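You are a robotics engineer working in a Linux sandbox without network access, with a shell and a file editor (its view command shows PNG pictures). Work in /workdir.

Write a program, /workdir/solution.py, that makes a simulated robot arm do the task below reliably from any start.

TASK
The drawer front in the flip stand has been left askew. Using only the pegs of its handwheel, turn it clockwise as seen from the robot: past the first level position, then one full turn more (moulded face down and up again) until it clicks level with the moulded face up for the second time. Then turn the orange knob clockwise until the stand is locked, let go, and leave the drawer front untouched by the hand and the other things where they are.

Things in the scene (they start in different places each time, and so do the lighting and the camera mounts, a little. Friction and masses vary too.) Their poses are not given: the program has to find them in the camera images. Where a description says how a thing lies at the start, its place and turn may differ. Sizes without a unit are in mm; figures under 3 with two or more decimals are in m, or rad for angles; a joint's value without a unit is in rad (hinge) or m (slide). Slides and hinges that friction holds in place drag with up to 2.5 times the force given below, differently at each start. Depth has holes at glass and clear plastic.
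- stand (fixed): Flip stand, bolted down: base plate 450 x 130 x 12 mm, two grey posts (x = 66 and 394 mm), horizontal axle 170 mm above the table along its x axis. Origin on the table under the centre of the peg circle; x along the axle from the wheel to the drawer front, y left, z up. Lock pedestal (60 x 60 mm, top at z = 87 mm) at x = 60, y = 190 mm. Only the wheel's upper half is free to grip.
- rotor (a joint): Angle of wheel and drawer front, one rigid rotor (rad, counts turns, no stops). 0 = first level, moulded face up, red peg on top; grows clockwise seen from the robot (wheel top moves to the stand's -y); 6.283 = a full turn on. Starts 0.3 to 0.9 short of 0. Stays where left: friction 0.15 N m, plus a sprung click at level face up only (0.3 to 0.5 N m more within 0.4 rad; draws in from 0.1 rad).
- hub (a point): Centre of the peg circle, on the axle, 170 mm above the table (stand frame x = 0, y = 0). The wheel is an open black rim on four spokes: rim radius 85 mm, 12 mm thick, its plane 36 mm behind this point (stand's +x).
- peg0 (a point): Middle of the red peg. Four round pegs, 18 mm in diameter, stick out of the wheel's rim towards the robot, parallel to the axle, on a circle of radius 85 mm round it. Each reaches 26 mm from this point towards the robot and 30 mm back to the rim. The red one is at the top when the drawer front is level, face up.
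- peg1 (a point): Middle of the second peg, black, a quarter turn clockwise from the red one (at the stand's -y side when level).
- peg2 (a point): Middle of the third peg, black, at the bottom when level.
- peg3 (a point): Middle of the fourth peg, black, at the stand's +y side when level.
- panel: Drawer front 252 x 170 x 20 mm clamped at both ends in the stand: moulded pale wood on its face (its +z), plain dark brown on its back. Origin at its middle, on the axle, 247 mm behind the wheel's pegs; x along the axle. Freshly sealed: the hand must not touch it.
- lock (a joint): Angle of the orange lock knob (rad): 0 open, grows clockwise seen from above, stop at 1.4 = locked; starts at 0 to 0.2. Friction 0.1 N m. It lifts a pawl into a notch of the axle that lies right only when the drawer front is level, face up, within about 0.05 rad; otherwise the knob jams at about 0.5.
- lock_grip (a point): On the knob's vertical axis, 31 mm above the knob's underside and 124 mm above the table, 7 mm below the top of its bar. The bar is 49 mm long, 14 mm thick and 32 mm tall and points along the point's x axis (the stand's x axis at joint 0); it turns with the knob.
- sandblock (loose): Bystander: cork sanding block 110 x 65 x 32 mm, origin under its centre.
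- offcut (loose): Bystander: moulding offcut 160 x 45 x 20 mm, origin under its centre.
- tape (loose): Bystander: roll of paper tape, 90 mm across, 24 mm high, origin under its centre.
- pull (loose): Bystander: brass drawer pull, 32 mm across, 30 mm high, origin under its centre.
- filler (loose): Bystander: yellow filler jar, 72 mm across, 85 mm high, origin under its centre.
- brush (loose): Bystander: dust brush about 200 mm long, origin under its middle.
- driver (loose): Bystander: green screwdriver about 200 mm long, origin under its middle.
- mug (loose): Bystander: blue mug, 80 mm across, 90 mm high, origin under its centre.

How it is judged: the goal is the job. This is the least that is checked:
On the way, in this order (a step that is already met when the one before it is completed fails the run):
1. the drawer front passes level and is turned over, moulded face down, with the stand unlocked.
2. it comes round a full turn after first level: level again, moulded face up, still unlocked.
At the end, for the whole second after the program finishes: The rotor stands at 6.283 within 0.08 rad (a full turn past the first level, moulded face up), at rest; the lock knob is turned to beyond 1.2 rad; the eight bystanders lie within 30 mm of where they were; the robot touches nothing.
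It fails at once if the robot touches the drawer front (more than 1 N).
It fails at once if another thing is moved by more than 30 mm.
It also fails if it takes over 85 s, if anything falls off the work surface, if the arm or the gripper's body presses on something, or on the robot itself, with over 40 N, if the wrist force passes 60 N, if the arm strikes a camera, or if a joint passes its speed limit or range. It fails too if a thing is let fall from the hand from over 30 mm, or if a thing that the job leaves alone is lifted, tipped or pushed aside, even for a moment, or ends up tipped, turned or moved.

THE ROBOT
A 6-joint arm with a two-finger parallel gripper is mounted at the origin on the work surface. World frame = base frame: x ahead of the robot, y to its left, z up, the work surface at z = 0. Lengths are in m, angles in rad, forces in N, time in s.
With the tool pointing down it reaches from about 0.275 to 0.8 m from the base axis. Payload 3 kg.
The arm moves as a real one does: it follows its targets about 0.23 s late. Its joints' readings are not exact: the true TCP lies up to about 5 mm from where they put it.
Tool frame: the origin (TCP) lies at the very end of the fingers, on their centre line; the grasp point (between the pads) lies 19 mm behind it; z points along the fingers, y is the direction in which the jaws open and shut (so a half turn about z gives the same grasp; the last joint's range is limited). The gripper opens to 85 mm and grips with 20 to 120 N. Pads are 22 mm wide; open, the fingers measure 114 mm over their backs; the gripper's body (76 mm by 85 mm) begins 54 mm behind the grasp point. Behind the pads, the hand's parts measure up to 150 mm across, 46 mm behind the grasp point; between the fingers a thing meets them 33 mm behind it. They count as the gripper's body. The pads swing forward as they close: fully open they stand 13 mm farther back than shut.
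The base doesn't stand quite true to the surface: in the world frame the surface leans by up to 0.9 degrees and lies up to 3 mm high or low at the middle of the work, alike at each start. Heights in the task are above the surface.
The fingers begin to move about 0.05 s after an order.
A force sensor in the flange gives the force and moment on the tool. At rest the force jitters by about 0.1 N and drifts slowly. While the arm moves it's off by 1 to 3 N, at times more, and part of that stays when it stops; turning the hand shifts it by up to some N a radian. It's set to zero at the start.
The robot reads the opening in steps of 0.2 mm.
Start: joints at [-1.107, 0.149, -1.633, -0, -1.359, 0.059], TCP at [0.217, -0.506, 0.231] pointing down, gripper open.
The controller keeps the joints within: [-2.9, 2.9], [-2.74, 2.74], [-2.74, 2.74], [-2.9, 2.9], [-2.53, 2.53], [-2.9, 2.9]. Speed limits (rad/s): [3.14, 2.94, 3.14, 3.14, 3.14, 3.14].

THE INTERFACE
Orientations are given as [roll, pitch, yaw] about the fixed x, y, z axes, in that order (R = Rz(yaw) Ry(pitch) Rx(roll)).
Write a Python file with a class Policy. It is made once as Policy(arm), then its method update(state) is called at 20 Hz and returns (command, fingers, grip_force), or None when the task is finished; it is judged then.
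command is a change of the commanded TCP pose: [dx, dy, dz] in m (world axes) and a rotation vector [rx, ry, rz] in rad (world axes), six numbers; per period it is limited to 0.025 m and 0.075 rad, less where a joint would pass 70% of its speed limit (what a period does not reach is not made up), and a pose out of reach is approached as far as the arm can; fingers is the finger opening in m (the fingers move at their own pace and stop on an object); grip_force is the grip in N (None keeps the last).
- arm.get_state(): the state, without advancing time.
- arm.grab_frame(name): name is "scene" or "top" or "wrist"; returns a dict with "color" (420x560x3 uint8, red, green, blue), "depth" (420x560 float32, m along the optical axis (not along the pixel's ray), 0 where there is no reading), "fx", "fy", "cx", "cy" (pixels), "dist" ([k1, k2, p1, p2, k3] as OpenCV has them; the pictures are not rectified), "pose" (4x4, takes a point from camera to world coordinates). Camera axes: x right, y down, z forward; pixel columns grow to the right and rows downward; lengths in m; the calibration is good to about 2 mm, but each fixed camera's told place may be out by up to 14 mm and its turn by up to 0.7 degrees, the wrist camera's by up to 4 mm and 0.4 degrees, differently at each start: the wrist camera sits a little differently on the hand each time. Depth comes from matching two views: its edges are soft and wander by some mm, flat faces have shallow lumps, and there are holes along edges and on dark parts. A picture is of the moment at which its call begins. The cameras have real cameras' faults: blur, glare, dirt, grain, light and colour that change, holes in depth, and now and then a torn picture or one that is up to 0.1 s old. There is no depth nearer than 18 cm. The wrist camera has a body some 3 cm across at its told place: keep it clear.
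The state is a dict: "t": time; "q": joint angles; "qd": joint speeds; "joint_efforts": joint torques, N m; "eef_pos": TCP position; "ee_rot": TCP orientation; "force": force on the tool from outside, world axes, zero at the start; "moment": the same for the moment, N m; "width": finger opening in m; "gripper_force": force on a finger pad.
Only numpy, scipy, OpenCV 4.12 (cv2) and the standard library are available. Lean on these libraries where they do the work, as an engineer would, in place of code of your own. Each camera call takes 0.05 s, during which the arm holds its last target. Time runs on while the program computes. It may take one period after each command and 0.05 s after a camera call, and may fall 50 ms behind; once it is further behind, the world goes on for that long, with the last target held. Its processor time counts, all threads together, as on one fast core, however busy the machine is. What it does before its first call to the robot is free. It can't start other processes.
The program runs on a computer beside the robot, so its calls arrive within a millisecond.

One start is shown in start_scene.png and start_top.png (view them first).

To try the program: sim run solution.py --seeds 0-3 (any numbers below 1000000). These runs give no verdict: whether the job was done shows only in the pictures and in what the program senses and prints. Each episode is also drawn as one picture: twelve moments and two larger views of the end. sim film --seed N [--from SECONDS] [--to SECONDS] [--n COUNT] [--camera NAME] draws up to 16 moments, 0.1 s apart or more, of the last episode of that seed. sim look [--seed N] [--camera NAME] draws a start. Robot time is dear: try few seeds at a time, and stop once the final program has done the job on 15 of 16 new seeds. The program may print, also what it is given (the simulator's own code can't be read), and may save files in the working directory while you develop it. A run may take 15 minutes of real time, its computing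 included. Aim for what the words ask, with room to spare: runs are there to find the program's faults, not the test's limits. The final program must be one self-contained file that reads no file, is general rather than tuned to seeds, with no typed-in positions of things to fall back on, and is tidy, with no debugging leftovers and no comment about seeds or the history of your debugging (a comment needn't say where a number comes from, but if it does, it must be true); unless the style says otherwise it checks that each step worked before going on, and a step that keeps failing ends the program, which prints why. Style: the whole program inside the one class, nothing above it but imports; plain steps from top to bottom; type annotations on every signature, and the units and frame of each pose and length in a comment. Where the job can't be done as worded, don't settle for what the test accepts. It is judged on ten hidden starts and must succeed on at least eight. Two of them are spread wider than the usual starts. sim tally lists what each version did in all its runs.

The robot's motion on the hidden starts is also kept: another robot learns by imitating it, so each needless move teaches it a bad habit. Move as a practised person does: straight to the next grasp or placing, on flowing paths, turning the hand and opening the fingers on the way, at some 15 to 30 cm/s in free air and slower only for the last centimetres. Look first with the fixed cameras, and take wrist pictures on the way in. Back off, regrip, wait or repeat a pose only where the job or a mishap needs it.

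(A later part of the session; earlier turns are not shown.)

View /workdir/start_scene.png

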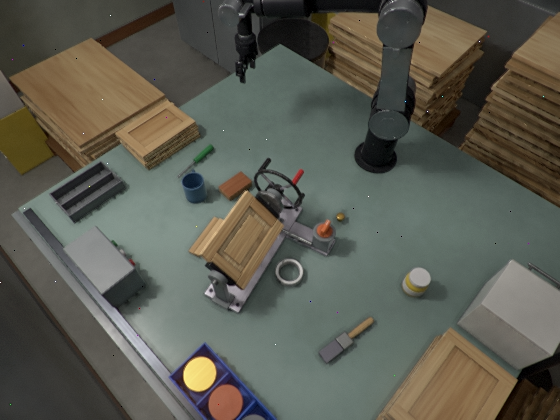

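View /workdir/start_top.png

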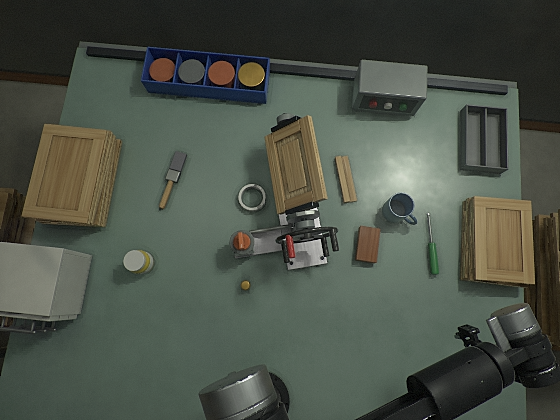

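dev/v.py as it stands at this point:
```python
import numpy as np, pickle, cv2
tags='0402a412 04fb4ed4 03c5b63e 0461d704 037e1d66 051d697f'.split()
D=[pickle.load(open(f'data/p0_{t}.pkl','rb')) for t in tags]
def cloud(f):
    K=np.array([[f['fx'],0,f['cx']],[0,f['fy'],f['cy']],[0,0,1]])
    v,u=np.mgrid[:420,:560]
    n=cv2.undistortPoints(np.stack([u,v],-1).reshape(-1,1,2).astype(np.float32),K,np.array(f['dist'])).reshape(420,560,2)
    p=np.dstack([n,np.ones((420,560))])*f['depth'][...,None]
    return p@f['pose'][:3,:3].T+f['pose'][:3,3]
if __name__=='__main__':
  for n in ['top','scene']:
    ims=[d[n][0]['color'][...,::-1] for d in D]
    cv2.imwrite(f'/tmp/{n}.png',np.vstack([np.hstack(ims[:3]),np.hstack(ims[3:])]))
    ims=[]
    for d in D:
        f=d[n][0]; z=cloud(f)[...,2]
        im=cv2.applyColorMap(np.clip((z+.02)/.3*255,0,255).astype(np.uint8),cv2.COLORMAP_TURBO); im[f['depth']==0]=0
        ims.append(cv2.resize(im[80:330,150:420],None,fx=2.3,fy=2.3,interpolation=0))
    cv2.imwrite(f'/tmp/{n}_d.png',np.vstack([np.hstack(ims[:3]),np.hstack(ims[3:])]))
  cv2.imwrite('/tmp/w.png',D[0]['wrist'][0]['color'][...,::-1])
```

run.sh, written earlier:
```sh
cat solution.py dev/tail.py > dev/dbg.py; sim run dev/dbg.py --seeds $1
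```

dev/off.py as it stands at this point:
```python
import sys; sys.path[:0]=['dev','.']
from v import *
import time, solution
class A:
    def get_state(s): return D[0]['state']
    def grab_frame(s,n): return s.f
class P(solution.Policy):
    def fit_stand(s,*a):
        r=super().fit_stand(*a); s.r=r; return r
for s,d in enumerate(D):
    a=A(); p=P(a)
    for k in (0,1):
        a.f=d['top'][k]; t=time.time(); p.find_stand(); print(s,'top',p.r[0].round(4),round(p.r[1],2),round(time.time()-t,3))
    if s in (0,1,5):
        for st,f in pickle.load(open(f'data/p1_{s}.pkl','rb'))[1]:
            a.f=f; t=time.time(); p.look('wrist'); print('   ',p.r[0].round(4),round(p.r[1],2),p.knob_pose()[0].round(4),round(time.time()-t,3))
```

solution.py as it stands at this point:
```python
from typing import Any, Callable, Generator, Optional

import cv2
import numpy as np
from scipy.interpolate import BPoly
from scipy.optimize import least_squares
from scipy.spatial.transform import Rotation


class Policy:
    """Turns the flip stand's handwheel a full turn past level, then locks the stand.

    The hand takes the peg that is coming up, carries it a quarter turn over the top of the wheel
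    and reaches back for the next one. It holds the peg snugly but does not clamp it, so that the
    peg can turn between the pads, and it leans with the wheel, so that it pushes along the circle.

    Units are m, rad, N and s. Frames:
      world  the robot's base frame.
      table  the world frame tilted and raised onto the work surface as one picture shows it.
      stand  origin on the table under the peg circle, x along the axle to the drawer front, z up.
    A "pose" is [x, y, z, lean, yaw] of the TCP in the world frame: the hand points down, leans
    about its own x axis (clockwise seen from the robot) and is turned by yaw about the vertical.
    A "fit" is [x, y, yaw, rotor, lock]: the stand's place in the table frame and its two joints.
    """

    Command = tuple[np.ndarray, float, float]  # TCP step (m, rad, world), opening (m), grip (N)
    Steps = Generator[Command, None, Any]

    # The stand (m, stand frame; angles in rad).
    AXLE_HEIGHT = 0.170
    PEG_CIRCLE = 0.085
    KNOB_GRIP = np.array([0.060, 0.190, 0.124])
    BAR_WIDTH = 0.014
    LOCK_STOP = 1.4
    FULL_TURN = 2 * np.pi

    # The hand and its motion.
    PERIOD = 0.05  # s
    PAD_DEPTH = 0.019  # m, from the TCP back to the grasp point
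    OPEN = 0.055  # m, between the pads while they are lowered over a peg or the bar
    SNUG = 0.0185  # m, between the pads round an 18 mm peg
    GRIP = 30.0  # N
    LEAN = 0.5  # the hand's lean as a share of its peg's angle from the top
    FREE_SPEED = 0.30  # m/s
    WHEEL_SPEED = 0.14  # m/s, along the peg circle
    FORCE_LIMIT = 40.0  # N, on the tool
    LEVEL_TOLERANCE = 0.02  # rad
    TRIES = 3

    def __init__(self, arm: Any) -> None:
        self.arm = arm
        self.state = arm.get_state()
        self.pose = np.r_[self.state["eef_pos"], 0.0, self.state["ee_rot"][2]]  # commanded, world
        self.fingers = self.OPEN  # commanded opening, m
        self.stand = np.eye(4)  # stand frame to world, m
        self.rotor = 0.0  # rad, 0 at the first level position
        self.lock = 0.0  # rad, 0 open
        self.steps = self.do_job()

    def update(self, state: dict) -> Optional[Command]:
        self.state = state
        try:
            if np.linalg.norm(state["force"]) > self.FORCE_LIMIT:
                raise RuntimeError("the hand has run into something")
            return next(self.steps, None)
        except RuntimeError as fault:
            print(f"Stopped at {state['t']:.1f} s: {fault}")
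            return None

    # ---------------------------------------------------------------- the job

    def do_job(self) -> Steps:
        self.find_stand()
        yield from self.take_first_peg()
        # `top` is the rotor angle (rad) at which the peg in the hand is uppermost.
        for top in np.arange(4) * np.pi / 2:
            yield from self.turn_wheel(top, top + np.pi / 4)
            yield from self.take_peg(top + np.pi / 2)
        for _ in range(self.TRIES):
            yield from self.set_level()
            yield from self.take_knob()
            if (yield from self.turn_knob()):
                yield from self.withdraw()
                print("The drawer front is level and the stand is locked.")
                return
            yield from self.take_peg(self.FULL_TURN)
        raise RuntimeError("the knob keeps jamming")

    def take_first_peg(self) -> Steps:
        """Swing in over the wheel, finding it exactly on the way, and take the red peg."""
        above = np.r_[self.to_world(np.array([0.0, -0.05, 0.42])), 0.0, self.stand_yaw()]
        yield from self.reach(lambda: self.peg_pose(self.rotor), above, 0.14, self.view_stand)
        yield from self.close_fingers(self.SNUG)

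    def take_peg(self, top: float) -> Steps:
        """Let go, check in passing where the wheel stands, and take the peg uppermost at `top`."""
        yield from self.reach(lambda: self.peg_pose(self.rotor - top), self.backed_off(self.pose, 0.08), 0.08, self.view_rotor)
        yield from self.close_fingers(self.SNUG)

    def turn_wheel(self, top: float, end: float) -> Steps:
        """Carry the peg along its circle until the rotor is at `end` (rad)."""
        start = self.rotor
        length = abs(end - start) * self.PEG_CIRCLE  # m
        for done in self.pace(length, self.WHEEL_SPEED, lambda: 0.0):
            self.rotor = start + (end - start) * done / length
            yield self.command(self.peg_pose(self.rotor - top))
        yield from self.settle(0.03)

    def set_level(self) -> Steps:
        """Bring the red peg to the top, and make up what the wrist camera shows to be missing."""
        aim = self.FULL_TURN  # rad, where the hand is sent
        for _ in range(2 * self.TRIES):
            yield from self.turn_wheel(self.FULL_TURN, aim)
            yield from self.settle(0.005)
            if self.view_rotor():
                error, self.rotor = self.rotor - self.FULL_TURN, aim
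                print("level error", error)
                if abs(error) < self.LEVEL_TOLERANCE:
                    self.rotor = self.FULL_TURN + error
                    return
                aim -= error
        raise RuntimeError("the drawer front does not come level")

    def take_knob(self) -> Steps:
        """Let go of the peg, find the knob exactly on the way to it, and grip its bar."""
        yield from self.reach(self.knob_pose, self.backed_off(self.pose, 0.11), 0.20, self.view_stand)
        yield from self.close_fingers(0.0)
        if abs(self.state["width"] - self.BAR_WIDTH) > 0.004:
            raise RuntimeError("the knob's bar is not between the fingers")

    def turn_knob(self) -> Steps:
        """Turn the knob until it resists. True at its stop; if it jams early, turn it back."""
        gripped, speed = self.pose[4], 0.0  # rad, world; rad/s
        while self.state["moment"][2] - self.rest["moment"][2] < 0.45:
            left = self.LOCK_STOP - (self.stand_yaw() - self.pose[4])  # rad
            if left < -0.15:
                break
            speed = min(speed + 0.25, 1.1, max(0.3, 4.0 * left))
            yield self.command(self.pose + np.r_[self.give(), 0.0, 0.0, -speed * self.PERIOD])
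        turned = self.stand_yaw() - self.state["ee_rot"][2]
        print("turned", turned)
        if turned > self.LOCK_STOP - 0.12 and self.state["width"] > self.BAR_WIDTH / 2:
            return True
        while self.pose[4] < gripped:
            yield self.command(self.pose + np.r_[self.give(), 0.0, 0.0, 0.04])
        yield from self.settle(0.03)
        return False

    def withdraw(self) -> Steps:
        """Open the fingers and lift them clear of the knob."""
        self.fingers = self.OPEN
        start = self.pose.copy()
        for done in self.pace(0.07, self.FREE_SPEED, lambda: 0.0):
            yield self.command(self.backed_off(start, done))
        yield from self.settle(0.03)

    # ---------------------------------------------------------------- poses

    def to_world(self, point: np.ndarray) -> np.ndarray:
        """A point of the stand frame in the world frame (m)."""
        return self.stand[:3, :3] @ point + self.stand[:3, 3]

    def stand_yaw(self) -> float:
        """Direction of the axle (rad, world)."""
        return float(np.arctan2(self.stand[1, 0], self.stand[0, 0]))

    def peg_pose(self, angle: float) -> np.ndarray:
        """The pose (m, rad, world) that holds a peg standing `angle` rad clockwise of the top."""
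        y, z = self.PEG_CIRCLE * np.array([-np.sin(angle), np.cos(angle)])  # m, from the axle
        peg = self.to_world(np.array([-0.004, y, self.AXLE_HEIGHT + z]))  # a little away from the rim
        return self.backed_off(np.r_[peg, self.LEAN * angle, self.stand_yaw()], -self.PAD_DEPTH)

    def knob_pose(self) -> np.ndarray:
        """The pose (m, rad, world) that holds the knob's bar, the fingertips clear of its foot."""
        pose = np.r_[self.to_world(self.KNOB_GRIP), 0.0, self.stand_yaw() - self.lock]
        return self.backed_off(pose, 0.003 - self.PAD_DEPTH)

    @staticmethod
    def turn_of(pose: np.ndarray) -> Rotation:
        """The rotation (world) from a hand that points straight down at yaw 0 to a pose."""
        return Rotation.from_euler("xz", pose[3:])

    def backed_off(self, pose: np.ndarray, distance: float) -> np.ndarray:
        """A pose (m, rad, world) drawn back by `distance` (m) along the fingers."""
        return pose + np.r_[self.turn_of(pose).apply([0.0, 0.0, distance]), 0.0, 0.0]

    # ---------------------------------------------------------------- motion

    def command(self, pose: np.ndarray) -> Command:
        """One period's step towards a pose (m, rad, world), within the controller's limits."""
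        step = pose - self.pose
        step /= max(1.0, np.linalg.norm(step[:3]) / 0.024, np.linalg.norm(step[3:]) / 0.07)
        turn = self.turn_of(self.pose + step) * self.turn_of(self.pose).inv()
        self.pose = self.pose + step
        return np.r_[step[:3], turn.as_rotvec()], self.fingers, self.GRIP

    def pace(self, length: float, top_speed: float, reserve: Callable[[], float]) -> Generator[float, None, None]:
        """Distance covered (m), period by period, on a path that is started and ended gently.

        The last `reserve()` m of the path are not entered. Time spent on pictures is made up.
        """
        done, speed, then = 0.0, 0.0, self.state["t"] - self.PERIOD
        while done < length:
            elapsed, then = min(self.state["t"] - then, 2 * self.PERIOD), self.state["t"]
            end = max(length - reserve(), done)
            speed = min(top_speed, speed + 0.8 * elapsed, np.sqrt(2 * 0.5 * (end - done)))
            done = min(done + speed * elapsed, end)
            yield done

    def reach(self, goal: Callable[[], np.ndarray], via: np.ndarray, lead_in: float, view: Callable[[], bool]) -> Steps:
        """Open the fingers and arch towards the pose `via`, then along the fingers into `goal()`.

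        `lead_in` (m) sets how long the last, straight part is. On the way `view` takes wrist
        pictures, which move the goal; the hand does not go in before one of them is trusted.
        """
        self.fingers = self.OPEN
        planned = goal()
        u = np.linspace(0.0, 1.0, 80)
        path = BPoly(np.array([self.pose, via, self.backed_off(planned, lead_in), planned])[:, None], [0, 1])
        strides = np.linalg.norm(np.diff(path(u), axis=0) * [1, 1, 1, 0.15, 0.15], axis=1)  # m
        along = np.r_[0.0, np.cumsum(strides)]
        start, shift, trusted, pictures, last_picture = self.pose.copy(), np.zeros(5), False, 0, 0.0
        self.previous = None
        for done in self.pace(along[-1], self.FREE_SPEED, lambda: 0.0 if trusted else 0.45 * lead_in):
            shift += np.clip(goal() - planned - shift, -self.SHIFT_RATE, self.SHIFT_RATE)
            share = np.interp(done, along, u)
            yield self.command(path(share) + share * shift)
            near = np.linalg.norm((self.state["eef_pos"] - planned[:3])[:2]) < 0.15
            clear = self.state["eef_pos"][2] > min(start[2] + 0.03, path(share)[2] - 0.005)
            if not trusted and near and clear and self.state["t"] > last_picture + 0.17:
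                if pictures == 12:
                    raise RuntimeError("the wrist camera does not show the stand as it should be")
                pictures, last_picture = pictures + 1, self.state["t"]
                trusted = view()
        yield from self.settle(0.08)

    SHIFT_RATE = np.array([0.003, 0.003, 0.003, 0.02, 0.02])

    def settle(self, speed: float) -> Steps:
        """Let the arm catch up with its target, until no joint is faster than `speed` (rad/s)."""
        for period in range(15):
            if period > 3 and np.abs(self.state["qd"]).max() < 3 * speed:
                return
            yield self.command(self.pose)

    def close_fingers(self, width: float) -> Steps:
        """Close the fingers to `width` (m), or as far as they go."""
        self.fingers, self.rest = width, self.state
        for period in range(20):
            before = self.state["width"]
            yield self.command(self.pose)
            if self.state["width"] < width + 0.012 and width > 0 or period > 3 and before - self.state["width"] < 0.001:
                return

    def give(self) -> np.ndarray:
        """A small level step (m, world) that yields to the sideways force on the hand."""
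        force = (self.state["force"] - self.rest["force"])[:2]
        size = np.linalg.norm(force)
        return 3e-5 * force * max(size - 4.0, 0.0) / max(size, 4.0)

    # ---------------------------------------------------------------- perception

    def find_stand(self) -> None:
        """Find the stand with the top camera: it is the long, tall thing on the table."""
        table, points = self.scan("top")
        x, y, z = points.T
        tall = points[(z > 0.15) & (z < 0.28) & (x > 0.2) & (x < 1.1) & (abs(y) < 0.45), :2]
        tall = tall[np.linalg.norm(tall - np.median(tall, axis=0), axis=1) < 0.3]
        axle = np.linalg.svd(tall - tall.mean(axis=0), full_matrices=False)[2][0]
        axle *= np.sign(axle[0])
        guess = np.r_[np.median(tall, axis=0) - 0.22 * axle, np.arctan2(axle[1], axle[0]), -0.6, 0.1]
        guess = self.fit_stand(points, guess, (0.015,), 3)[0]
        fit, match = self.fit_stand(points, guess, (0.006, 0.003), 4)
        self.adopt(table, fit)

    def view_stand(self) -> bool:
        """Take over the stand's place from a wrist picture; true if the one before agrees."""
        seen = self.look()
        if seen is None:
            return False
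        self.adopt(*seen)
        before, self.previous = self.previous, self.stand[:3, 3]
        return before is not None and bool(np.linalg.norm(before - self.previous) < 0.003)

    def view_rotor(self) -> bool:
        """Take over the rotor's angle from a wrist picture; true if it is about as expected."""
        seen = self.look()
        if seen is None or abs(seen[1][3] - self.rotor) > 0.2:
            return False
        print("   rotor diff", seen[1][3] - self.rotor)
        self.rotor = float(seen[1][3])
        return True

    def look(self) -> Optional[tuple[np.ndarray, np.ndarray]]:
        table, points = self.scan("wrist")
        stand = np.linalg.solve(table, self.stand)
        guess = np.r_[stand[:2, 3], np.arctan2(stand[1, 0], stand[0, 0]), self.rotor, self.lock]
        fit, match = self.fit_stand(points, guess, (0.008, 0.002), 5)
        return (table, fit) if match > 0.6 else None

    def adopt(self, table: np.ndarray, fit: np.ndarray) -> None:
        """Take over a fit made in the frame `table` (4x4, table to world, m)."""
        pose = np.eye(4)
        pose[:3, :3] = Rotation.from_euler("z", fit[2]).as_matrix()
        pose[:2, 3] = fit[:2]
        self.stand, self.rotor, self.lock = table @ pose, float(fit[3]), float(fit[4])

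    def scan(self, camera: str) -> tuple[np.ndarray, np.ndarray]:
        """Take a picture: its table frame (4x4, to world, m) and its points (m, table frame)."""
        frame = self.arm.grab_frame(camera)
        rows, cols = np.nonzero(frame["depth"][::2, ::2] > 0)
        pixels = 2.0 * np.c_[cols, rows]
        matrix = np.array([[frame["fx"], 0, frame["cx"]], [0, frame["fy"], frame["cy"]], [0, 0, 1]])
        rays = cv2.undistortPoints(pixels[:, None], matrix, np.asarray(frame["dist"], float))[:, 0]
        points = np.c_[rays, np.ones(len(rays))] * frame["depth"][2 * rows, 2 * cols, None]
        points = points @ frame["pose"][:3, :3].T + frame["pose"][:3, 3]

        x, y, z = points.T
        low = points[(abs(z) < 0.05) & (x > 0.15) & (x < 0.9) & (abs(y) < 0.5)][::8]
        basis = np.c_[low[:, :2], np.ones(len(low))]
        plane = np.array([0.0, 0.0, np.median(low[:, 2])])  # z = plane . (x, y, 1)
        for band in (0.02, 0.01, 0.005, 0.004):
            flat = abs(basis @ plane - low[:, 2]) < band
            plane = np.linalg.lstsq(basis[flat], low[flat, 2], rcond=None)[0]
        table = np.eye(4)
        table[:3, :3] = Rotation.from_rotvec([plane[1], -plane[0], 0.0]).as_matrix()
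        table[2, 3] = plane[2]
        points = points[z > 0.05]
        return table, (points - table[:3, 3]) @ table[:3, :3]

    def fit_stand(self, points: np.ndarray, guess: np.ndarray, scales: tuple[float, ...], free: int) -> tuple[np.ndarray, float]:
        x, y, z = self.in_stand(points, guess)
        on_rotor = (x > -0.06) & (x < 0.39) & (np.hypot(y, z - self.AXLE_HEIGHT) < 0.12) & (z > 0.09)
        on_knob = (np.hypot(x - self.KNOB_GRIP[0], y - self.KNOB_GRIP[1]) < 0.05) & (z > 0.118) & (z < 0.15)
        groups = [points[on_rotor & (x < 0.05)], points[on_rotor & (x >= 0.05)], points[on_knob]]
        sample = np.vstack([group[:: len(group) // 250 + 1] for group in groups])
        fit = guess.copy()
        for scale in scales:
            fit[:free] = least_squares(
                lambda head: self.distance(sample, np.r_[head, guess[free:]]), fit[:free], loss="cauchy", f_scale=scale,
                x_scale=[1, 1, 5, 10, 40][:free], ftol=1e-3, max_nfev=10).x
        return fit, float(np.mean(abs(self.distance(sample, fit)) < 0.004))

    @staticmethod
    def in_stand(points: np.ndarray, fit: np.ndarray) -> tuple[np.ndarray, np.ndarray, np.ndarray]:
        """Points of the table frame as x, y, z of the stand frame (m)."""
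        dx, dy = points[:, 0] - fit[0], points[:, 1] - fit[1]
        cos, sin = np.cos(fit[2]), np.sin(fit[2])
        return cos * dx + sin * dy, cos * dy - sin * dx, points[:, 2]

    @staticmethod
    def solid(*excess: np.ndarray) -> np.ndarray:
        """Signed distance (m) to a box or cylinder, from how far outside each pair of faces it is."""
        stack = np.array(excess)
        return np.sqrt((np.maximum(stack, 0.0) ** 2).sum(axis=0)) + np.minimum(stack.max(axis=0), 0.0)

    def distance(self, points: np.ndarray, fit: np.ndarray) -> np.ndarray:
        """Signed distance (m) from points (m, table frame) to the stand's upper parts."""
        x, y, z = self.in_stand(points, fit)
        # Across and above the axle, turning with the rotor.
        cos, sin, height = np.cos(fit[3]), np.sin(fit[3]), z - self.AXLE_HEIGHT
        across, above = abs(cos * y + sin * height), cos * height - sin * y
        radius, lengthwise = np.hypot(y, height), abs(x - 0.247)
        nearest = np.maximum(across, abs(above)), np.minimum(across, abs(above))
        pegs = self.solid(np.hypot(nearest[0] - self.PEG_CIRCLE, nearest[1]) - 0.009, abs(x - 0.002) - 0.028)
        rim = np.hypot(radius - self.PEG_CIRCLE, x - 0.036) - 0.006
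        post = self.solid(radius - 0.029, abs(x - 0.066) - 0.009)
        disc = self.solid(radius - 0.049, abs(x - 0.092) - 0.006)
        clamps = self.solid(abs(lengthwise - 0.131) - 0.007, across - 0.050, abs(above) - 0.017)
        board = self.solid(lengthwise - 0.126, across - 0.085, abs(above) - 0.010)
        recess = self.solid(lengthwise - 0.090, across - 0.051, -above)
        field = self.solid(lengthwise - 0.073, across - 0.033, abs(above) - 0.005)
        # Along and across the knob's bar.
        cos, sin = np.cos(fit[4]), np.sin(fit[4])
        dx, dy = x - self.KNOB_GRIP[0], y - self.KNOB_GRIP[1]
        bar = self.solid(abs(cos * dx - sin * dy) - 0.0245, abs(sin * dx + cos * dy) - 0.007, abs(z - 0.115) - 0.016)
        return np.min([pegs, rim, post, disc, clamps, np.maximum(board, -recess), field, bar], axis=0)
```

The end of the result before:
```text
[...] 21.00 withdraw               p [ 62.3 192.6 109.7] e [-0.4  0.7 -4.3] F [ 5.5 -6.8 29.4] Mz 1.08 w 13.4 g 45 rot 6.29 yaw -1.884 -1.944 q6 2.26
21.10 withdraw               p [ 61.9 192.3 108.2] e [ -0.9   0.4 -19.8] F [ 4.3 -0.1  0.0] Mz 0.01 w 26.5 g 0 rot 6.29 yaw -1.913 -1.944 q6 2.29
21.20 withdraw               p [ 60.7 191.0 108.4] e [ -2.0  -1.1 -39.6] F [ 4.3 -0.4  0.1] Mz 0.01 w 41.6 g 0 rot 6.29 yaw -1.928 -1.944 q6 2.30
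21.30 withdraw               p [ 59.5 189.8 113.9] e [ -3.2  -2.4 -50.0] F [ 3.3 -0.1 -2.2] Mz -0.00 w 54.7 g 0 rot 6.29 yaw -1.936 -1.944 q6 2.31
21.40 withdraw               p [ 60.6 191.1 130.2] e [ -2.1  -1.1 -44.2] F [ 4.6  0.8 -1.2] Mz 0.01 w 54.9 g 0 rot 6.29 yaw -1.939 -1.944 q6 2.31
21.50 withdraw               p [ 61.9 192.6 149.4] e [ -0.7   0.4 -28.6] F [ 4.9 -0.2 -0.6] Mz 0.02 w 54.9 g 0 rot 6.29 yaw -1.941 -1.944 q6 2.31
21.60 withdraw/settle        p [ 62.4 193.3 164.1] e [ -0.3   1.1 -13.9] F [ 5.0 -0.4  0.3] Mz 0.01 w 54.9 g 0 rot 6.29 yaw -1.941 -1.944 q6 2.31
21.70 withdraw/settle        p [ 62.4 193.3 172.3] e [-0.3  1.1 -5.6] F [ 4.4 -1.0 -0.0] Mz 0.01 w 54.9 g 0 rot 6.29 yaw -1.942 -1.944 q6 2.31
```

```bash
cd /workdir; cat > solution.py <<'E'
from typing import Any, Callable, Generator, Iterator, Optional

import cv2
import numpy as np
from scipy.interpolate import BPoly
from scipy.optimize import least_squares
from scipy.spatial.transform import Rotation


class Policy:
    """Turns the flip stand's handwheel a full turn past level, then locks the stand.

    The hand takes the peg that is coming up, carries it a quarter turn over the top of the wheel
    and reaches back for the next one. It holds a peg snugly but does not clamp it, so that the peg
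    can turn between the pads, and it leans with the wheel, so that it pushes along the circle.

    Units are m, rad, N and s. Frames:
      world  the robot's base frame.
      table  the world frame tilted and raised onto the work surface as one picture shows it.
      stand  origin on the table under the peg circle, x along the axle to the drawer front, z up.
    A "pose" is [x, y, z, lean, yaw] of the TCP in the world frame: the hand points down, leans
    about its own x axis (clockwise seen from the robot) and is turned by yaw about the vertical.
    A "fit" is [x, y, yaw, rotor, lock]: the stand's place in the table frame and its two joints.
    """

    Command = tuple[np.ndarray, float, float]  # TCP step (m, rad, world), opening (m), grip (N)
    Steps = Generator[Command, None, Any]

    # The stand.
    AXLE_HEIGHT = 0.170  # m, stand frame
    PEG_CIRCLE = 0.085  # m, radius
    KNOB_GRIP = np.array([0.060, 0.190, 0.124])  # m, stand frame
    BAR_WIDTH = 0.014  # m
    LOCK_STOP = 1.4  # rad
    FULL_TURN = 2 * np.pi  # rad

    # The hand and its motion.
    PERIOD = 0.05  # s
    PAD_DEPTH = 0.019  # m, from the TCP back to the grasp point
    OPEN = 0.055  # m, between the pads while they are lowered over a peg or the bar
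    SNUG = 0.0185  # m, between the pads round an 18 mm peg
    GRIP = 25.0  # N
    LEAN = 0.5  # the hand's lean as a share of its peg's angle from the top
    HANDOVER = 0.83  # rad past the top, where a peg is left
    FREE_SPEED = 0.30  # m/s
    WHEEL_SPEED = 0.14  # m/s, along the peg circle

    # The checks.
    FORCE_LIMIT = 50.0  # N, on the tool
    KNOB_RESISTS = 0.42  # N m, more than the knob's friction
    LEVEL_TOLERANCE = 0.025  # rad
    TRIES = 3
    PICTURES = 12  # tries at one view

    def __init__(self, arm: Any) -> None:
        self.arm = arm
        self.state = arm.get_state()
        self.pose = np.r_[self.state["eef_pos"], 0.0, self.state["ee_rot"][2]]  # commanded, world
        self.fingers = self.OPEN  # m, commanded opening
        self.stand = np.eye(4)  # stand frame to world, m
        self.rotor = 0.0  # rad, 0 at the first level position
        self.lock = 0.0  # rad, 0 open
        self.last_seen: Optional[np.ndarray] = None  # m, world: the stand in the picture before
        self.unloaded = self.state  # the readings just before the knob is gripped
        self.steps = self.do_job()

    def update(self, state: dict) -> Optional[Command]:
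        self.state = state
        try:
            if np.linalg.norm(state["force"]) > self.FORCE_LIMIT:
                raise RuntimeError("the hand has run into something")
            return next(self.steps, None)
        except RuntimeError as fault:
            print(f"Stopped at {state['t']:.1f} s: {fault}.")
            return None

    # ------------------------------------------------------------------ the job

    def do_job(self) -> Steps:
        self.find_stand()
        yield from self.take_first_peg()
        # `top` is the rotor angle (rad) at which the peg in the hand is uppermost.
        for top in np.arange(4) * np.pi / 2:
            yield from self.turn_wheel(top, top + self.HANDOVER)
            yield from self.take_peg(top + np.pi / 2, rise=0.08)
        for attempt in range(self.TRIES):
            if attempt > 0:
                yield from self.take_peg(self.FULL_TURN, rise=0.22)
            yield from self.set_level()
            yield from self.take_knob()
            if (yield from self.turn_knob()):
                yield from self.withdraw()
                print("The drawer front is level and the stand is locked.")
                return
            print("The knob jammed short of its stop.")
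        yield from self.withdraw()
        raise RuntimeError("the knob keeps jamming")

    def take_first_peg(self) -> Steps:
        """Swing in over the wheel, finding it exactly on the way, and take the red peg."""
        above = self.to_world(np.array([0.0, -0.05, 0.42]))  # m, world
        via = np.r_[above, 0.0, self.stand_yaw()]
        yield from self.reach(lambda: self.peg_pose(self.rotor), via, 0.14, self.view_stand)
        yield from self.set_fingers(self.SNUG, 0.2)

    def take_peg(self, top: float, rise: float) -> Steps:
        """Let go, check in passing that the wheel has turned, and take the next peg.

        It is the one that is uppermost at rotor angle `top` (rad); `rise` (m) sets the arch.
        """
        via = self.backed_off(self.pose, rise)
        yield from self.reach(lambda: self.peg_pose(self.rotor - top), via, 0.08, self.view_rotor)
        yield from self.set_fingers(self.SNUG, 0.2)

    def turn_wheel(self, top: float, end: float) -> Steps:
        """Carry the peg that is uppermost at rotor angle `top` until the rotor is at `end` (rad)."""
        start = self.rotor
        length = abs(end - start) * self.PEG_CIRCLE  # m
        for done in self.pace(length, self.WHEEL_SPEED):
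            self.rotor = start + (end - start) * done / length
            yield self.command(self.peg_pose(self.rotor - top))
        yield from self.catch_up(0.15)

    def set_level(self) -> Steps:
        """Carry the red peg into the click, and make up what the wrist camera shows is missing."""
        aim = self.FULL_TURN  # rad, the rotor angle the hand is sent to
        for _ in range(self.PICTURES):
            yield from self.turn_wheel(self.FULL_TURN, aim)
            yield from self.catch_up(0.35)
            if self.view_rotor():
                error = self.rotor - self.FULL_TURN  # rad
                if abs(error) < self.LEVEL_TOLERANCE:
                    return
                self.rotor, aim = aim, aim - error
        raise RuntimeError("the drawer front does not come level")

    def take_knob(self) -> Steps:
        """Let go of the peg, find the knob exactly on the way to it, and grip its bar."""
        via = self.backed_off(self.pose, 0.11)
        yield from self.reach(self.knob_pose, via, 0.20, self.view_stand)
        yield from self.catch_up(0.15)
        self.unloaded = self.state
        yield from self.set_fingers(0.0, 0.4)
        if not self.holds_bar():
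            raise RuntimeError("the knob's bar is not between the fingers")

    def turn_knob(self) -> Steps:
        """Turn the knob until it resists. True at its stop; if it jams early, turn it back."""
        first_yaw, speed = self.pose[4], 0.0  # rad, world; rad/s
        while self.state["moment"][2] - self.unloaded["moment"][2] < self.KNOB_RESISTS:
            left = self.LOCK_STOP - (self.stand_yaw() - self.pose[4])  # rad
            if left < -0.15:
                break
            speed = min(speed + 0.25, 1.1, max(0.3, 5.0 * left))
            yield self.command(self.pose + np.r_[self.give(), 0.0, -speed * self.PERIOD])
        turned = self.stand_yaw() - self.state["ee_rot"][2]  # rad, the knob's angle
        if turned > self.LOCK_STOP - 0.12 and self.holds_bar():
            return True
        while self.pose[4] < first_yaw:
            yield self.command(self.pose + np.r_[self.give(), 0.0, 1.1 * self.PERIOD])
        yield from self.catch_up(0.25)
        return False

    def holds_bar(self) -> bool:
        return abs(self.state["width"] - self.BAR_WIDTH) < 0.004

    def withdraw(self) -> Steps:
        """Open the fingers and lift them clear of the knob."""
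        self.fingers = self.OPEN
        start = self.pose
        for done in self.pace(0.07, self.FREE_SPEED):
            yield self.command(self.backed_off(start, done))
        yield from self.catch_up(0.25)

    # ------------------------------------------------------------------ poses

    def to_world(self, point: np.ndarray) -> np.ndarray:
        """A point of the stand frame in the world frame (m)."""
        return self.stand[:3, :3] @ point + self.stand[:3, 3]

    def stand_yaw(self) -> float:
        """The direction of the axle (rad, world)."""
        return float(np.arctan2(self.stand[1, 0], self.stand[0, 0]))

    def peg_pose(self, angle: float) -> np.ndarray:
        """The pose (m, rad, world) that holds a peg standing `angle` rad clockwise of the top."""
        y, z = self.PEG_CIRCLE * np.array([-np.sin(angle), np.cos(angle)])  # m, from the axle
        peg = np.array([-0.004, y, self.AXLE_HEIGHT + z])  # m, stand frame; a little off the rim
        pose = np.r_[self.to_world(peg), self.LEAN * angle, self.stand_yaw()]
        return self.backed_off(pose, -self.PAD_DEPTH)

    def knob_pose(self) -> np.ndarray:
        """The pose (m, rad, world) that holds the knob's bar, the fingertips clear of its foot."""
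        pose = np.r_[self.to_world(self.KNOB_GRIP), 0.0, self.stand_yaw() - self.lock]
        return self.backed_off(pose, 0.003 - self.PAD_DEPTH)

    @staticmethod
    def turn_of(pose: np.ndarray) -> Rotation:
        """The rotation (world) from a hand that points straight down at yaw 0 to a pose."""
        return Rotation.from_euler("xz", pose[3:])

    def backed_off(self, pose: np.ndarray, distance: float) -> np.ndarray:
        """A pose (m, rad, world) drawn back by `distance` (m) along the fingers."""
        return pose + np.r_[self.turn_of(pose).apply([0.0, 0.0, distance]), 0.0, 0.0]

    # ------------------------------------------------------------------ motion

    def command(self, pose: np.ndarray) -> Command:
        """One period's step towards a pose (m, rad, world), within the controller's limits."""
        step = pose - self.pose
        step /= max(1.0, np.linalg.norm(step[:3]) / 0.024, np.linalg.norm(step[3:]) / 0.07)
        turn = self.turn_of(self.pose + step) * self.turn_of(self.pose).inv()
        self.pose = self.pose + step
        return np.r_[step[:3], turn.as_rotvec()], self.fingers, self.GRIP

    def catch_up(self, seconds: float) -> Steps:
        """Keep the target while the arm, which follows it late, gets there."""
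        for _ in range(round(seconds / self.PERIOD)):
            yield self.command(self.pose)

    def set_fingers(self, width: float, seconds: float) -> Steps:
        """Send the fingers to `width` (m) and give them `seconds` before the next move."""
        self.fingers = width
        yield from self.catch_up(seconds)

    def pace(
        self, length: float, top_speed: float, reserve: Callable[[], float] = lambda: 0.0
    ) -> Iterator[float]:
        """The distance covered (m), period by period, on a path that starts and ends gently.

        The last `reserve()` m of the path are not entered. Time spent on pictures is made up.
        """
        speed_up, slow_down = 0.8, 0.5  # m/s^2
        done, speed, then = 0.0, 0.0, self.state["t"] - self.PERIOD
        while done < length:
            elapsed, then = min(self.state["t"] - then, 2 * self.PERIOD), self.state["t"]
            end = max(length - reserve(), done)
            speed = min(top_speed, speed + speed_up * elapsed, np.sqrt(2 * slow_down * (end - done)))
            done = min(done + speed * elapsed, end)
            yield done

    def reach(
        self, goal: Callable[[], np.ndarray], via: np.ndarray, lead_in: float, view: Callable[[], bool]
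    ) -> Steps:
        """Open the fingers, arch towards the pose `via` and come in along the fingers to `goal()`.

        Poses are in m and rad, world; `lead_in` (m) sets how straight the way in is. From the top
        of the arch on, `view` takes wrist pictures, which correct the goal; the hand does not go
        in until one of them is trusted.
        """
        self.fingers, self.last_seen = self.OPEN, None
        planned = goal()
        corners = np.array([self.pose, via, self.backed_off(planned, lead_in), planned])
        path = BPoly(corners[:, None], [0.0, 1.0])
        shares = np.linspace(0.0, 1.0, 80)
        strides = np.diff(path(shares), axis=0) * [1, 1, 1, 0.15, 0.15]  # m; a rad counts as 0.15 m
        along = np.r_[0.0, np.cumsum(np.linalg.norm(strides, axis=1))]  # m

        shift, most = np.zeros(5), np.array([0.003, 0.003, 0.003, 0.02, 0.02])  # m, rad; a period
        trusted, pictures, next_picture = False, 0, 0.0
        for done in self.pace(along[-1], self.FREE_SPEED, lambda: 0.0 if trusted else 0.45 * lead_in):
            share = np.interp(done, along, shares)
            shift += np.clip(goal() - planned - shift, -most, most)
            yield self.command(path(share) + share * shift)
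            if not trusted and share > 0.55 and self.state["t"] > next_picture:
                if pictures == self.PICTURES:
                    raise RuntimeError("the wrist camera does not show the stand as it should be")
                pictures, next_picture = pictures + 1, self.state["t"] + 0.17
                trusted = view()
        for _ in range(3):
            yield self.command(goal())

    def give(self) -> np.ndarray:
        """A small step (m, world) that yields to the force with which the knob loads the hand."""
        force = self.state["force"] - self.unloaded["force"]  # N, world
        excess = force - np.clip(force, -4.0, 4.0)  # N, beyond the sensor's own error
        return excess * [3e-5, 3e-5, 1e-5]  # the arm is stiffest vertically

    # ------------------------------------------------------------------ perception

    def find_stand(self) -> None:
        """Find the stand roughly with a fixed camera: it is the long, tall thing in front."""
        for camera in ("top", "scene") * self.TRIES:
            table, points = self.scan(camera)
            x, y, z = points.T  # m, table frame
            tall = points[(z > 0.15) & (z < 0.28) & (x > 0.2) & (x < 1.1) & (abs(y) < 0.45), :2]
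            if len(tall) < 200:
                continue
            middle = np.median(tall, axis=0)
            tall = tall[np.linalg.norm(tall - middle, axis=1) < 0.3]
            axle = np.linalg.eigh(np.cov(tall.T))[1][:, -1]
            axle *= np.sign(axle[0])  # the wheel is at the end nearer the robot
            # The middle of the tall parts lies some 0.22 m behind the pegs, and the joints start
            # from the middle of their ranges.
            fit = np.r_[middle - 0.22 * axle, np.arctan2(axle[1], axle[0]), -0.6, 0.1]
            fit, _ = self.fit_stand(points, fit, (0.015,), free=3)
            fit, match = self.fit_stand(points, fit, (0.006, 0.003), free=4)
            if match > 0.6 and -np.pi / 2 < fit[3] < 0.0:
                self.adopt(table, fit)
                return
        raise RuntimeError("the fixed cameras do not show the stand")

    def view_stand(self) -> bool:
        """Take the stand's place from a wrist picture; true if the picture before agrees."""
        table, fit, trusted = self.look()
        if not trusted:
            return False
        self.adopt(table, fit)
        before, self.last_seen = self.last_seen, self.stand[:3, 3]
        return before is not None and bool(np.linalg.norm(before - self.last_seen) < 0.003)

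    def view_rotor(self) -> bool:
        """Take the rotor's angle from a wrist picture; true if it has followed the hand."""
        _, fit, trusted = self.look()
        if trusted:
            self.rotor = float(fit[3])
        return trusted

    def look(self) -> tuple[np.ndarray, np.ndarray, bool]:
        """A wrist picture's table frame (4x4, to world, m), its fit, and whether that is sound."""
        table, points = self.scan("wrist")
        stand = np.linalg.solve(table, self.stand)  # stand frame to table, m
        guess = np.r_[stand[:2, 3], np.arctan2(stand[1, 0], stand[0, 0]), self.rotor, self.lock]
        fit, match = self.fit_stand(points, guess, (0.008, 0.002), free=5)
        return table, fit, bool(match > 0.68 and abs(fit[3] - self.rotor) < 0.25)

    def adopt(self, table: np.ndarray, fit: np.ndarray) -> None:
        """Take over a fit made in the frame `table` (4x4, to world, m)."""
        place = np.eye(4)  # stand frame to table, m
        place[:3, :3] = Rotation.from_euler("z", fit[2]).as_matrix()
        place[:2, 3] = fit[:2]
        self.stand, self.rotor = table @ place, float(fit[3])
        self.lock = float(np.clip(fit[4], 0.0, 0.5))

    def scan(self, camera: str) -> tuple[np.ndarray, np.ndarray]:
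        """A picture's table frame (4x4, to world, m) and what stands on it (m, table frame)."""
        frame = self.arm.grab_frame(camera)
        rows, cols = 2 * np.array(np.nonzero(frame["depth"][::2, ::2] > 0))
        if len(rows) < 1000:
            return np.eye(4), np.empty((0, 3))
        matrix = np.array([[frame["fx"], 0, frame["cx"]], [0, frame["fy"], frame["cy"]], [0, 0, 1]])
        pixels = np.c_[cols, rows].astype(float)[:, None]
        rays = cv2.undistortPoints(pixels, matrix, np.asarray(frame["dist"], float))[:, 0]
        points = np.c_[rays, np.ones(len(rays))] * frame["depth"][rows, cols, None]  # m, camera
        points = points @ frame["pose"][:3, :3].T + frame["pose"][:3, 3]  # m, world

        x, y, z = points.T
        low = points[(abs(z) < 0.05) & (x > 0.15) & (x < 0.9) & (abs(y) < 0.5)][::8]
        if len(low) < 100:
            return np.eye(4), np.empty((0, 3))
        basis = np.c_[low[:, :2], np.ones(len(low))]
        plane = np.array([0.0, 0.0, np.median(low[:, 2])])  # z = plane . (x, y, 1), m, world
        for band in (0.02, 0.01, 0.005, 0.004):  # m
            flat = abs(basis @ plane - low[:, 2]) < band
            plane = np.linalg.lstsq(basis[flat], low[flat, 2], rcond=None)[0]
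        table = np.eye(4)
        table[:3, :3] = Rotation.from_rotvec([plane[1], -plane[0], 0.0]).as_matrix()
        table[2, 3] = plane[2]
        return table, (points[z > 0.05] - table[:3, 3]) @ table[:3, :3]

    def fit_stand(
        self, points: np.ndarray, guess: np.ndarray, scales: tuple[float, ...], free: int
    ) -> tuple[np.ndarray, float]:
        """Fit the stand's shape to points (m, table frame), varying the first `free` of `guess`.

        `scales` (m) are the distances beyond which points count for little, pass by pass.
        Returns the fit and the share of the points that lie within 4 mm of the shape.
        """
        x, y, z = self.in_stand(points, guess)
        on_rotor = (x > -0.06) & (x < 0.39) & (np.hypot(y, z - self.AXLE_HEIGHT) < 0.12) & (z > 0.09)
        on_bar = (np.hypot(x - self.KNOB_GRIP[0], y - self.KNOB_GRIP[1]) < 0.05) & (abs(z - 0.134) < 0.016)
        wheel, front, bar = points[on_rotor & (x < 0.05)], points[on_rotor & (x >= 0.05)], points[on_bar]
        if min(len(wheel), len(front)) < 30:
            return guess, 0.0
        sample = np.vstack([part[:: len(part) // 250 + 1] for part in (wheel, front, bar)])
        fit = guess.copy()
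        for scale in scales:
            fit[:free] = least_squares(
                lambda head: self.distance(sample, np.r_[head, guess[free:]]),
                fit[:free],
                loss="cauchy",
                f_scale=scale,
                x_scale=[1, 1, 5, 10, 40][:free],
                ftol=1e-3,
                max_nfev=12,
            ).x
        return fit, float(np.mean(abs(self.distance(sample, fit)) < 0.004))

    @staticmethod
    def in_stand(points: np.ndarray, fit: np.ndarray) -> tuple[np.ndarray, np.ndarray, np.ndarray]:
        """Points of the table frame as x, y, z of the stand frame (m)."""
        dx, dy = points[:, 0] - fit[0], points[:, 1] - fit[1]
        cos, sin = np.cos(fit[2]), np.sin(fit[2])
        return cos * dx + sin * dy, cos * dy - sin * dx, points[:, 2]

    @staticmethod
    def solid(*excess: np.ndarray) -> np.ndarray:
        """Signed distance (m) to a box or cylinder, given the distances outside its faces (m)."""
        faces = np.array(excess)
        return np.linalg.norm(np.maximum(faces, 0.0), axis=0) + np.minimum(faces.max(axis=0), 0.0)

    def distance(self, points: np.ndarray, fit: np.ndarray) -> np.ndarray:
        """Signed distance (m) from points (m, table frame) to the stand's upper parts.

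        All sizes are in m, in the stand frame.
        """
        x, y, z = self.in_stand(points, fit)

        # The rotor: `across` and `above` are measured from the axle and turn with the drawer front.
        cos, sin, height = np.cos(fit[3]), np.sin(fit[3]), z - self.AXLE_HEIGHT
        across, above = abs(cos * y + sin * height), cos * height - sin * y
        radius, lengthwise = np.hypot(y, height), abs(x - 0.247)
        outward, sideways = np.maximum(across, abs(above)), np.minimum(across, abs(above))
        pegs = self.solid(np.hypot(outward - self.PEG_CIRCLE, sideways) - 0.009, abs(x - 0.002) - 0.028)
        rim = np.hypot(radius - self.PEG_CIRCLE, x - 0.036) - 0.006
        bearing = self.solid(radius - 0.029, abs(x - 0.066) - 0.009)
        disc = self.solid(radius - 0.049, abs(x - 0.092) - 0.006)
        clamps = self.solid(abs(lengthwise - 0.131) - 0.007, across - 0.050, abs(above) - 0.017)
        board = self.solid(lengthwise - 0.126, across - 0.085, abs(above) - 0.010)
        recess = self.solid(lengthwise - 0.090, across - 0.051, -above)
        field = self.solid(lengthwise - 0.073, across - 0.033, abs(above) - 0.005)

        # The knob's bar, along and across itself.
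        cos, sin = np.cos(fit[4]), np.sin(fit[4])
        dx, dy = x - self.KNOB_GRIP[0], y - self.KNOB_GRIP[1]
        along_bar, across_bar = abs(cos * dx - sin * dy), abs(sin * dx + cos * dy)
        bar = self.solid(along_bar - 0.0245, across_bar - self.BAR_WIDTH / 2, abs(z - 0.115) - 0.016)

        return np.min([pegs, rim, bearing, disc, clamps, np.maximum(board, -recess), field, bar], axis=0)
E
sed -i "s/def fit_stand(s,\*a)/def fit_stand(s,*a,**k)/; s/fit_stand(\*a)/fit_stand(*a,**k)/; s/p.look('wrist')/p.view_stand()/" dev/off.py
cat > dev/off2.py <<'E'
import sys; sys.path[:0]=['dev','.']
from v import *
import solution
class A:
    def get_state(s): return D[0]['state']
    def grab_frame(s,n): return s.d[s.cam][s.k]
class P(solution.Policy):
    off=np.zeros(5)
    def fit_stand(s,p,g,sc,free):
        r=super().fit_stand(p,g+s.off*(free==3),sc,free); s.r=r; return r
rng=np.random.default_rng(0)
for s,d in enumerate(D):
  for cam in('top','scene'):
    a=A(); p=P(a); a.d=d; a.k=0; a.cam=cam; R=[]
    p.find_stand(); r0=p.r
    for i in range(20):
        p.off=rng.uniform(-1,1,5)*[.025,.025,.1,.35,0]
        try: p.find_stand(); R.append(np.r_[p.r[0][:4]-r0[0][:4],p.r[1]])
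        except RuntimeError: print('rej',p.off.round(2),p.r[0].round(2),round(p.r[1],2))
    R=np.array(R); print(s,cam,r0[0].round(3),round(r0[1],2),'maxdev',abs(R[:,:4]).max(0).round(3),R[:,4].min().round(2))
E
OMP_NUM_THREADS=1 python3 dev/off2.py; sh dev/run.sh 1-2
```

```text
0 top [ 0.456  0.054 -0.469 -0.613  0.1  ] 0.76 maxdev [0.002 0.001 0.002 0.008] 0.73
rej [-0.01  0.02 -0.04 -0.22  0.  ] [ 0.44  0.06 -0.44 -0.71  0.1 ] 0.5
0 scene [ 0.437  0.054 -0.459 -0.596  0.1  ] 0.65 maxdev [0.001 0.    0.006 0.013] 0.65
rej [-0.02 -0.01 -0.09  0.16 -0.  ] [ 0.48  0.02  0.47 -0.99  0.1 ] 0.58
rej [ 0.01  0.02 -0.07  0.14  0.  ] [ 0.49  0.02  0.5  -0.89  0.1 ] 0.6
rej [ 0.02  0.02 -0.02  0.34  0.  ] [ 0.49  0.02  0.43 -4.01  0.1 ] 0.69
rej [ 0.    0.01  0.08 -0.02  0.  ] [ 0.49  0.02  0.5  -0.89  0.1 ] 0.6
rej [ 0.01 -0.01  0.05  0.05 -0.  ] [ 0.49  0.02  0.46 -0.79  0.1 ] 0.58
1 top [ 0.488  0.022  0.43  -0.873  0.1  ] 0.74 maxdev [0.003 0.002 0.006 0.012] 0.7
rej [-0.02  0.   -0.06  0.33 -0.  ] [ 0.51  0.    0.5  -0.92  0.1 ] 0.6
1 scene [ 0.509  0.006  0.431 -0.877  0.1  ] 0.79 maxdev [0.001 0.001 0.003 0.009] 0.78
rej [-0.01  0.02 -0.08 -0.35 -0.  ] [ 0.45 -0.08 -0.71 -0.5   0.1 ] 0.59
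rej [ 0.   -0.   -0.04 -0.19  0.  ] [ 0.45 -0.08 -0.71 -0.68  0.1 ] 0.55
2 top [ 0.455 -0.079 -0.753 -0.592  0.1  ] 0.71 maxdev [0.001 0.004 0.015 0.006] 0.69
2 scene [ 0.44  -0.073 -0.736 -0.592  0.1  ] 0.7 maxdev [0.003 0.006 0.022 0.08 ] 0.62
3 top [ 0.444 -0.044 -0.261 -0.718  0.1  ] 0.7 maxdev [0.009 0.003 0.003 0.006] 0.69
rej [ 0.02  0.02 -0.08  0.24 -0.  ] [ 0.45 -0.03 -0.23 -0.84  0.1 ] 0.58
rej [-0.01 -0.02  0.1   0.29 -0.  ] [ 0.45 -0.03 -0.21 -0.82  0.1 ] 0.55
rej [-0.01  0.01 -0.1  -0.27 -0.  ] [ 0.45 -0.03 -0.23 -0.84  0.1 ] 0.58
3 scene [ 0.453 -0.039 -0.252 -0.716  0.1  ] 0.71 maxdev [0.003 0.001 0.008 0.015] 0.69
4 top [ 0.517 -0.016 -0.535 -0.612  0.1  ] 0.69 maxdev [0.001 0.002 0.009 0.01 ] 0.69
4 scene [ 0.521 -0.023 -0.514 -0.618  0.1  ] 0.69 maxdev [0.001 0.001 0.005 0.013] 0.65
5 top [ 0.446 -0.059  0.048 -0.42   0.1  ] 0.73 maxdev [0.006 0.003 0.009 0.009] 0.72
5 scene [ 0.454 -0.071  0.073 -0.414  0.1  ] 0.7 maxdev [0.001 0.    0.005 0.02 ] 0.68
seed 1: ran (22.8 s)
  peaks (forces smoothed over 0.04 s; joint_speed as a share of its limit): {'wrist_N': 16.1, 'joint_speed': 0.47}
  printed:
      fit t=0.00 [ 0.4789  0.022   0.4598 -0.6     0.1   ] 0.33 ms 7
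      fit t=0.00 [ 0.4877  0.0218  0.4298 -0.8731  0.1   ] 0.74 ms 19
      fit t=2.25 [ 0.5051  0.009   0.4475 -0.8784  0.1276] 0.93 ms 19
      fit t=2.45 [ 0.505   0.009   0.4468 -0.8777  0.095 ] 0.98 ms 11
      fit t=5.35 [0.5061 0.0061 0.4472 0.7489 0.1247] 0.81 ms 11
      fit t=8.15 [0.5062 0.0063 0.4489 2.2739 0.111 ] 0.79 ms 19
      fit t=11.00 [0.5062 0.0063 0.4407 3.8567 0.0842] 0.81 ms 15
      fit t=13.85 [0.5063 0.0065 0.4427 5.4307 0.0897] 0.8 ms 11
      fit t=15.90 [0.5058 0.007  0.4466 6.2285 0.1182] 0.78 ms 16
      fit t=16.55 [0.5058 0.0068 0.4467 6.2886 0.1272] 0.78 ms 16
      fit t=17.25 [0.5066 0.0077 0.4458 6.2904 0.0955] 0.89 ms 11
      fit t=17.45 [0.5073 0.008  0.446  6.2885 0.0982] 0.88 ms 7
    The drawer front is level and the stand is locked.
    tag 0.2994
seed 2: ran (21.4 s)
  peaks (forces smoothed over 0.04 s; joint_speed as a share of its limit): {'wrist_N': 21.72, 'joint_speed': 0.42}
  printed:
      fit t=0.00 [ 0.4513 -0.0772 -0.7482 -0.6     0.1   ] 0.71 ms 11
      fit t=0.00 [ 0.4554 -0.0789 -0.7535 -0.5922  0.1   ] 0.71 ms 8
      fit t=1.85 [ 0.4462 -0.0856 -0.7361 -0.5891  0.135 ] 0.89 ms 11
      fit t=2.05 [ 0.4464 -0.0854 -0.7372 -0.589   0.1473] 0.91 ms 7
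      fit t=4.70 [ 0.4471 -0.0867 -0.7397  0.7951  0.1014] 0.82 ms 8
      fit t=7.50 [ 0.4472 -0.0868 -0.7337  2.3546  0.1105] 0.8 ms 11
      fit t=10.30 [ 0.4471 -0.0866 -0.7438  3.9227  0.1107] 0.82 ms 15
      fit t=13.10 [ 0.4473 -0.0867 -0.7397  5.4923  0.0996] 0.81 ms 11
      fit t=15.15 [ 0.4468 -0.086  -0.737   6.2835  0.0994] 0.77 ms 11
      fit t=15.85 [ 0.4471 -0.086  -0.7385  6.2861  0.1327] 0.89 ms 8
      fit t=16.05 [ 0.4472 -0.0863 -0.7363  6.2854  0.1044] 0.89 ms 20
    The drawer front is level and the stand is locked.
    tag 0.3180
seed 1 drawn, picture: /workdir/pics/film_13_1.png
seed 2 drawn, picture: /workdir/pics/film_13_2.png
2 run
```

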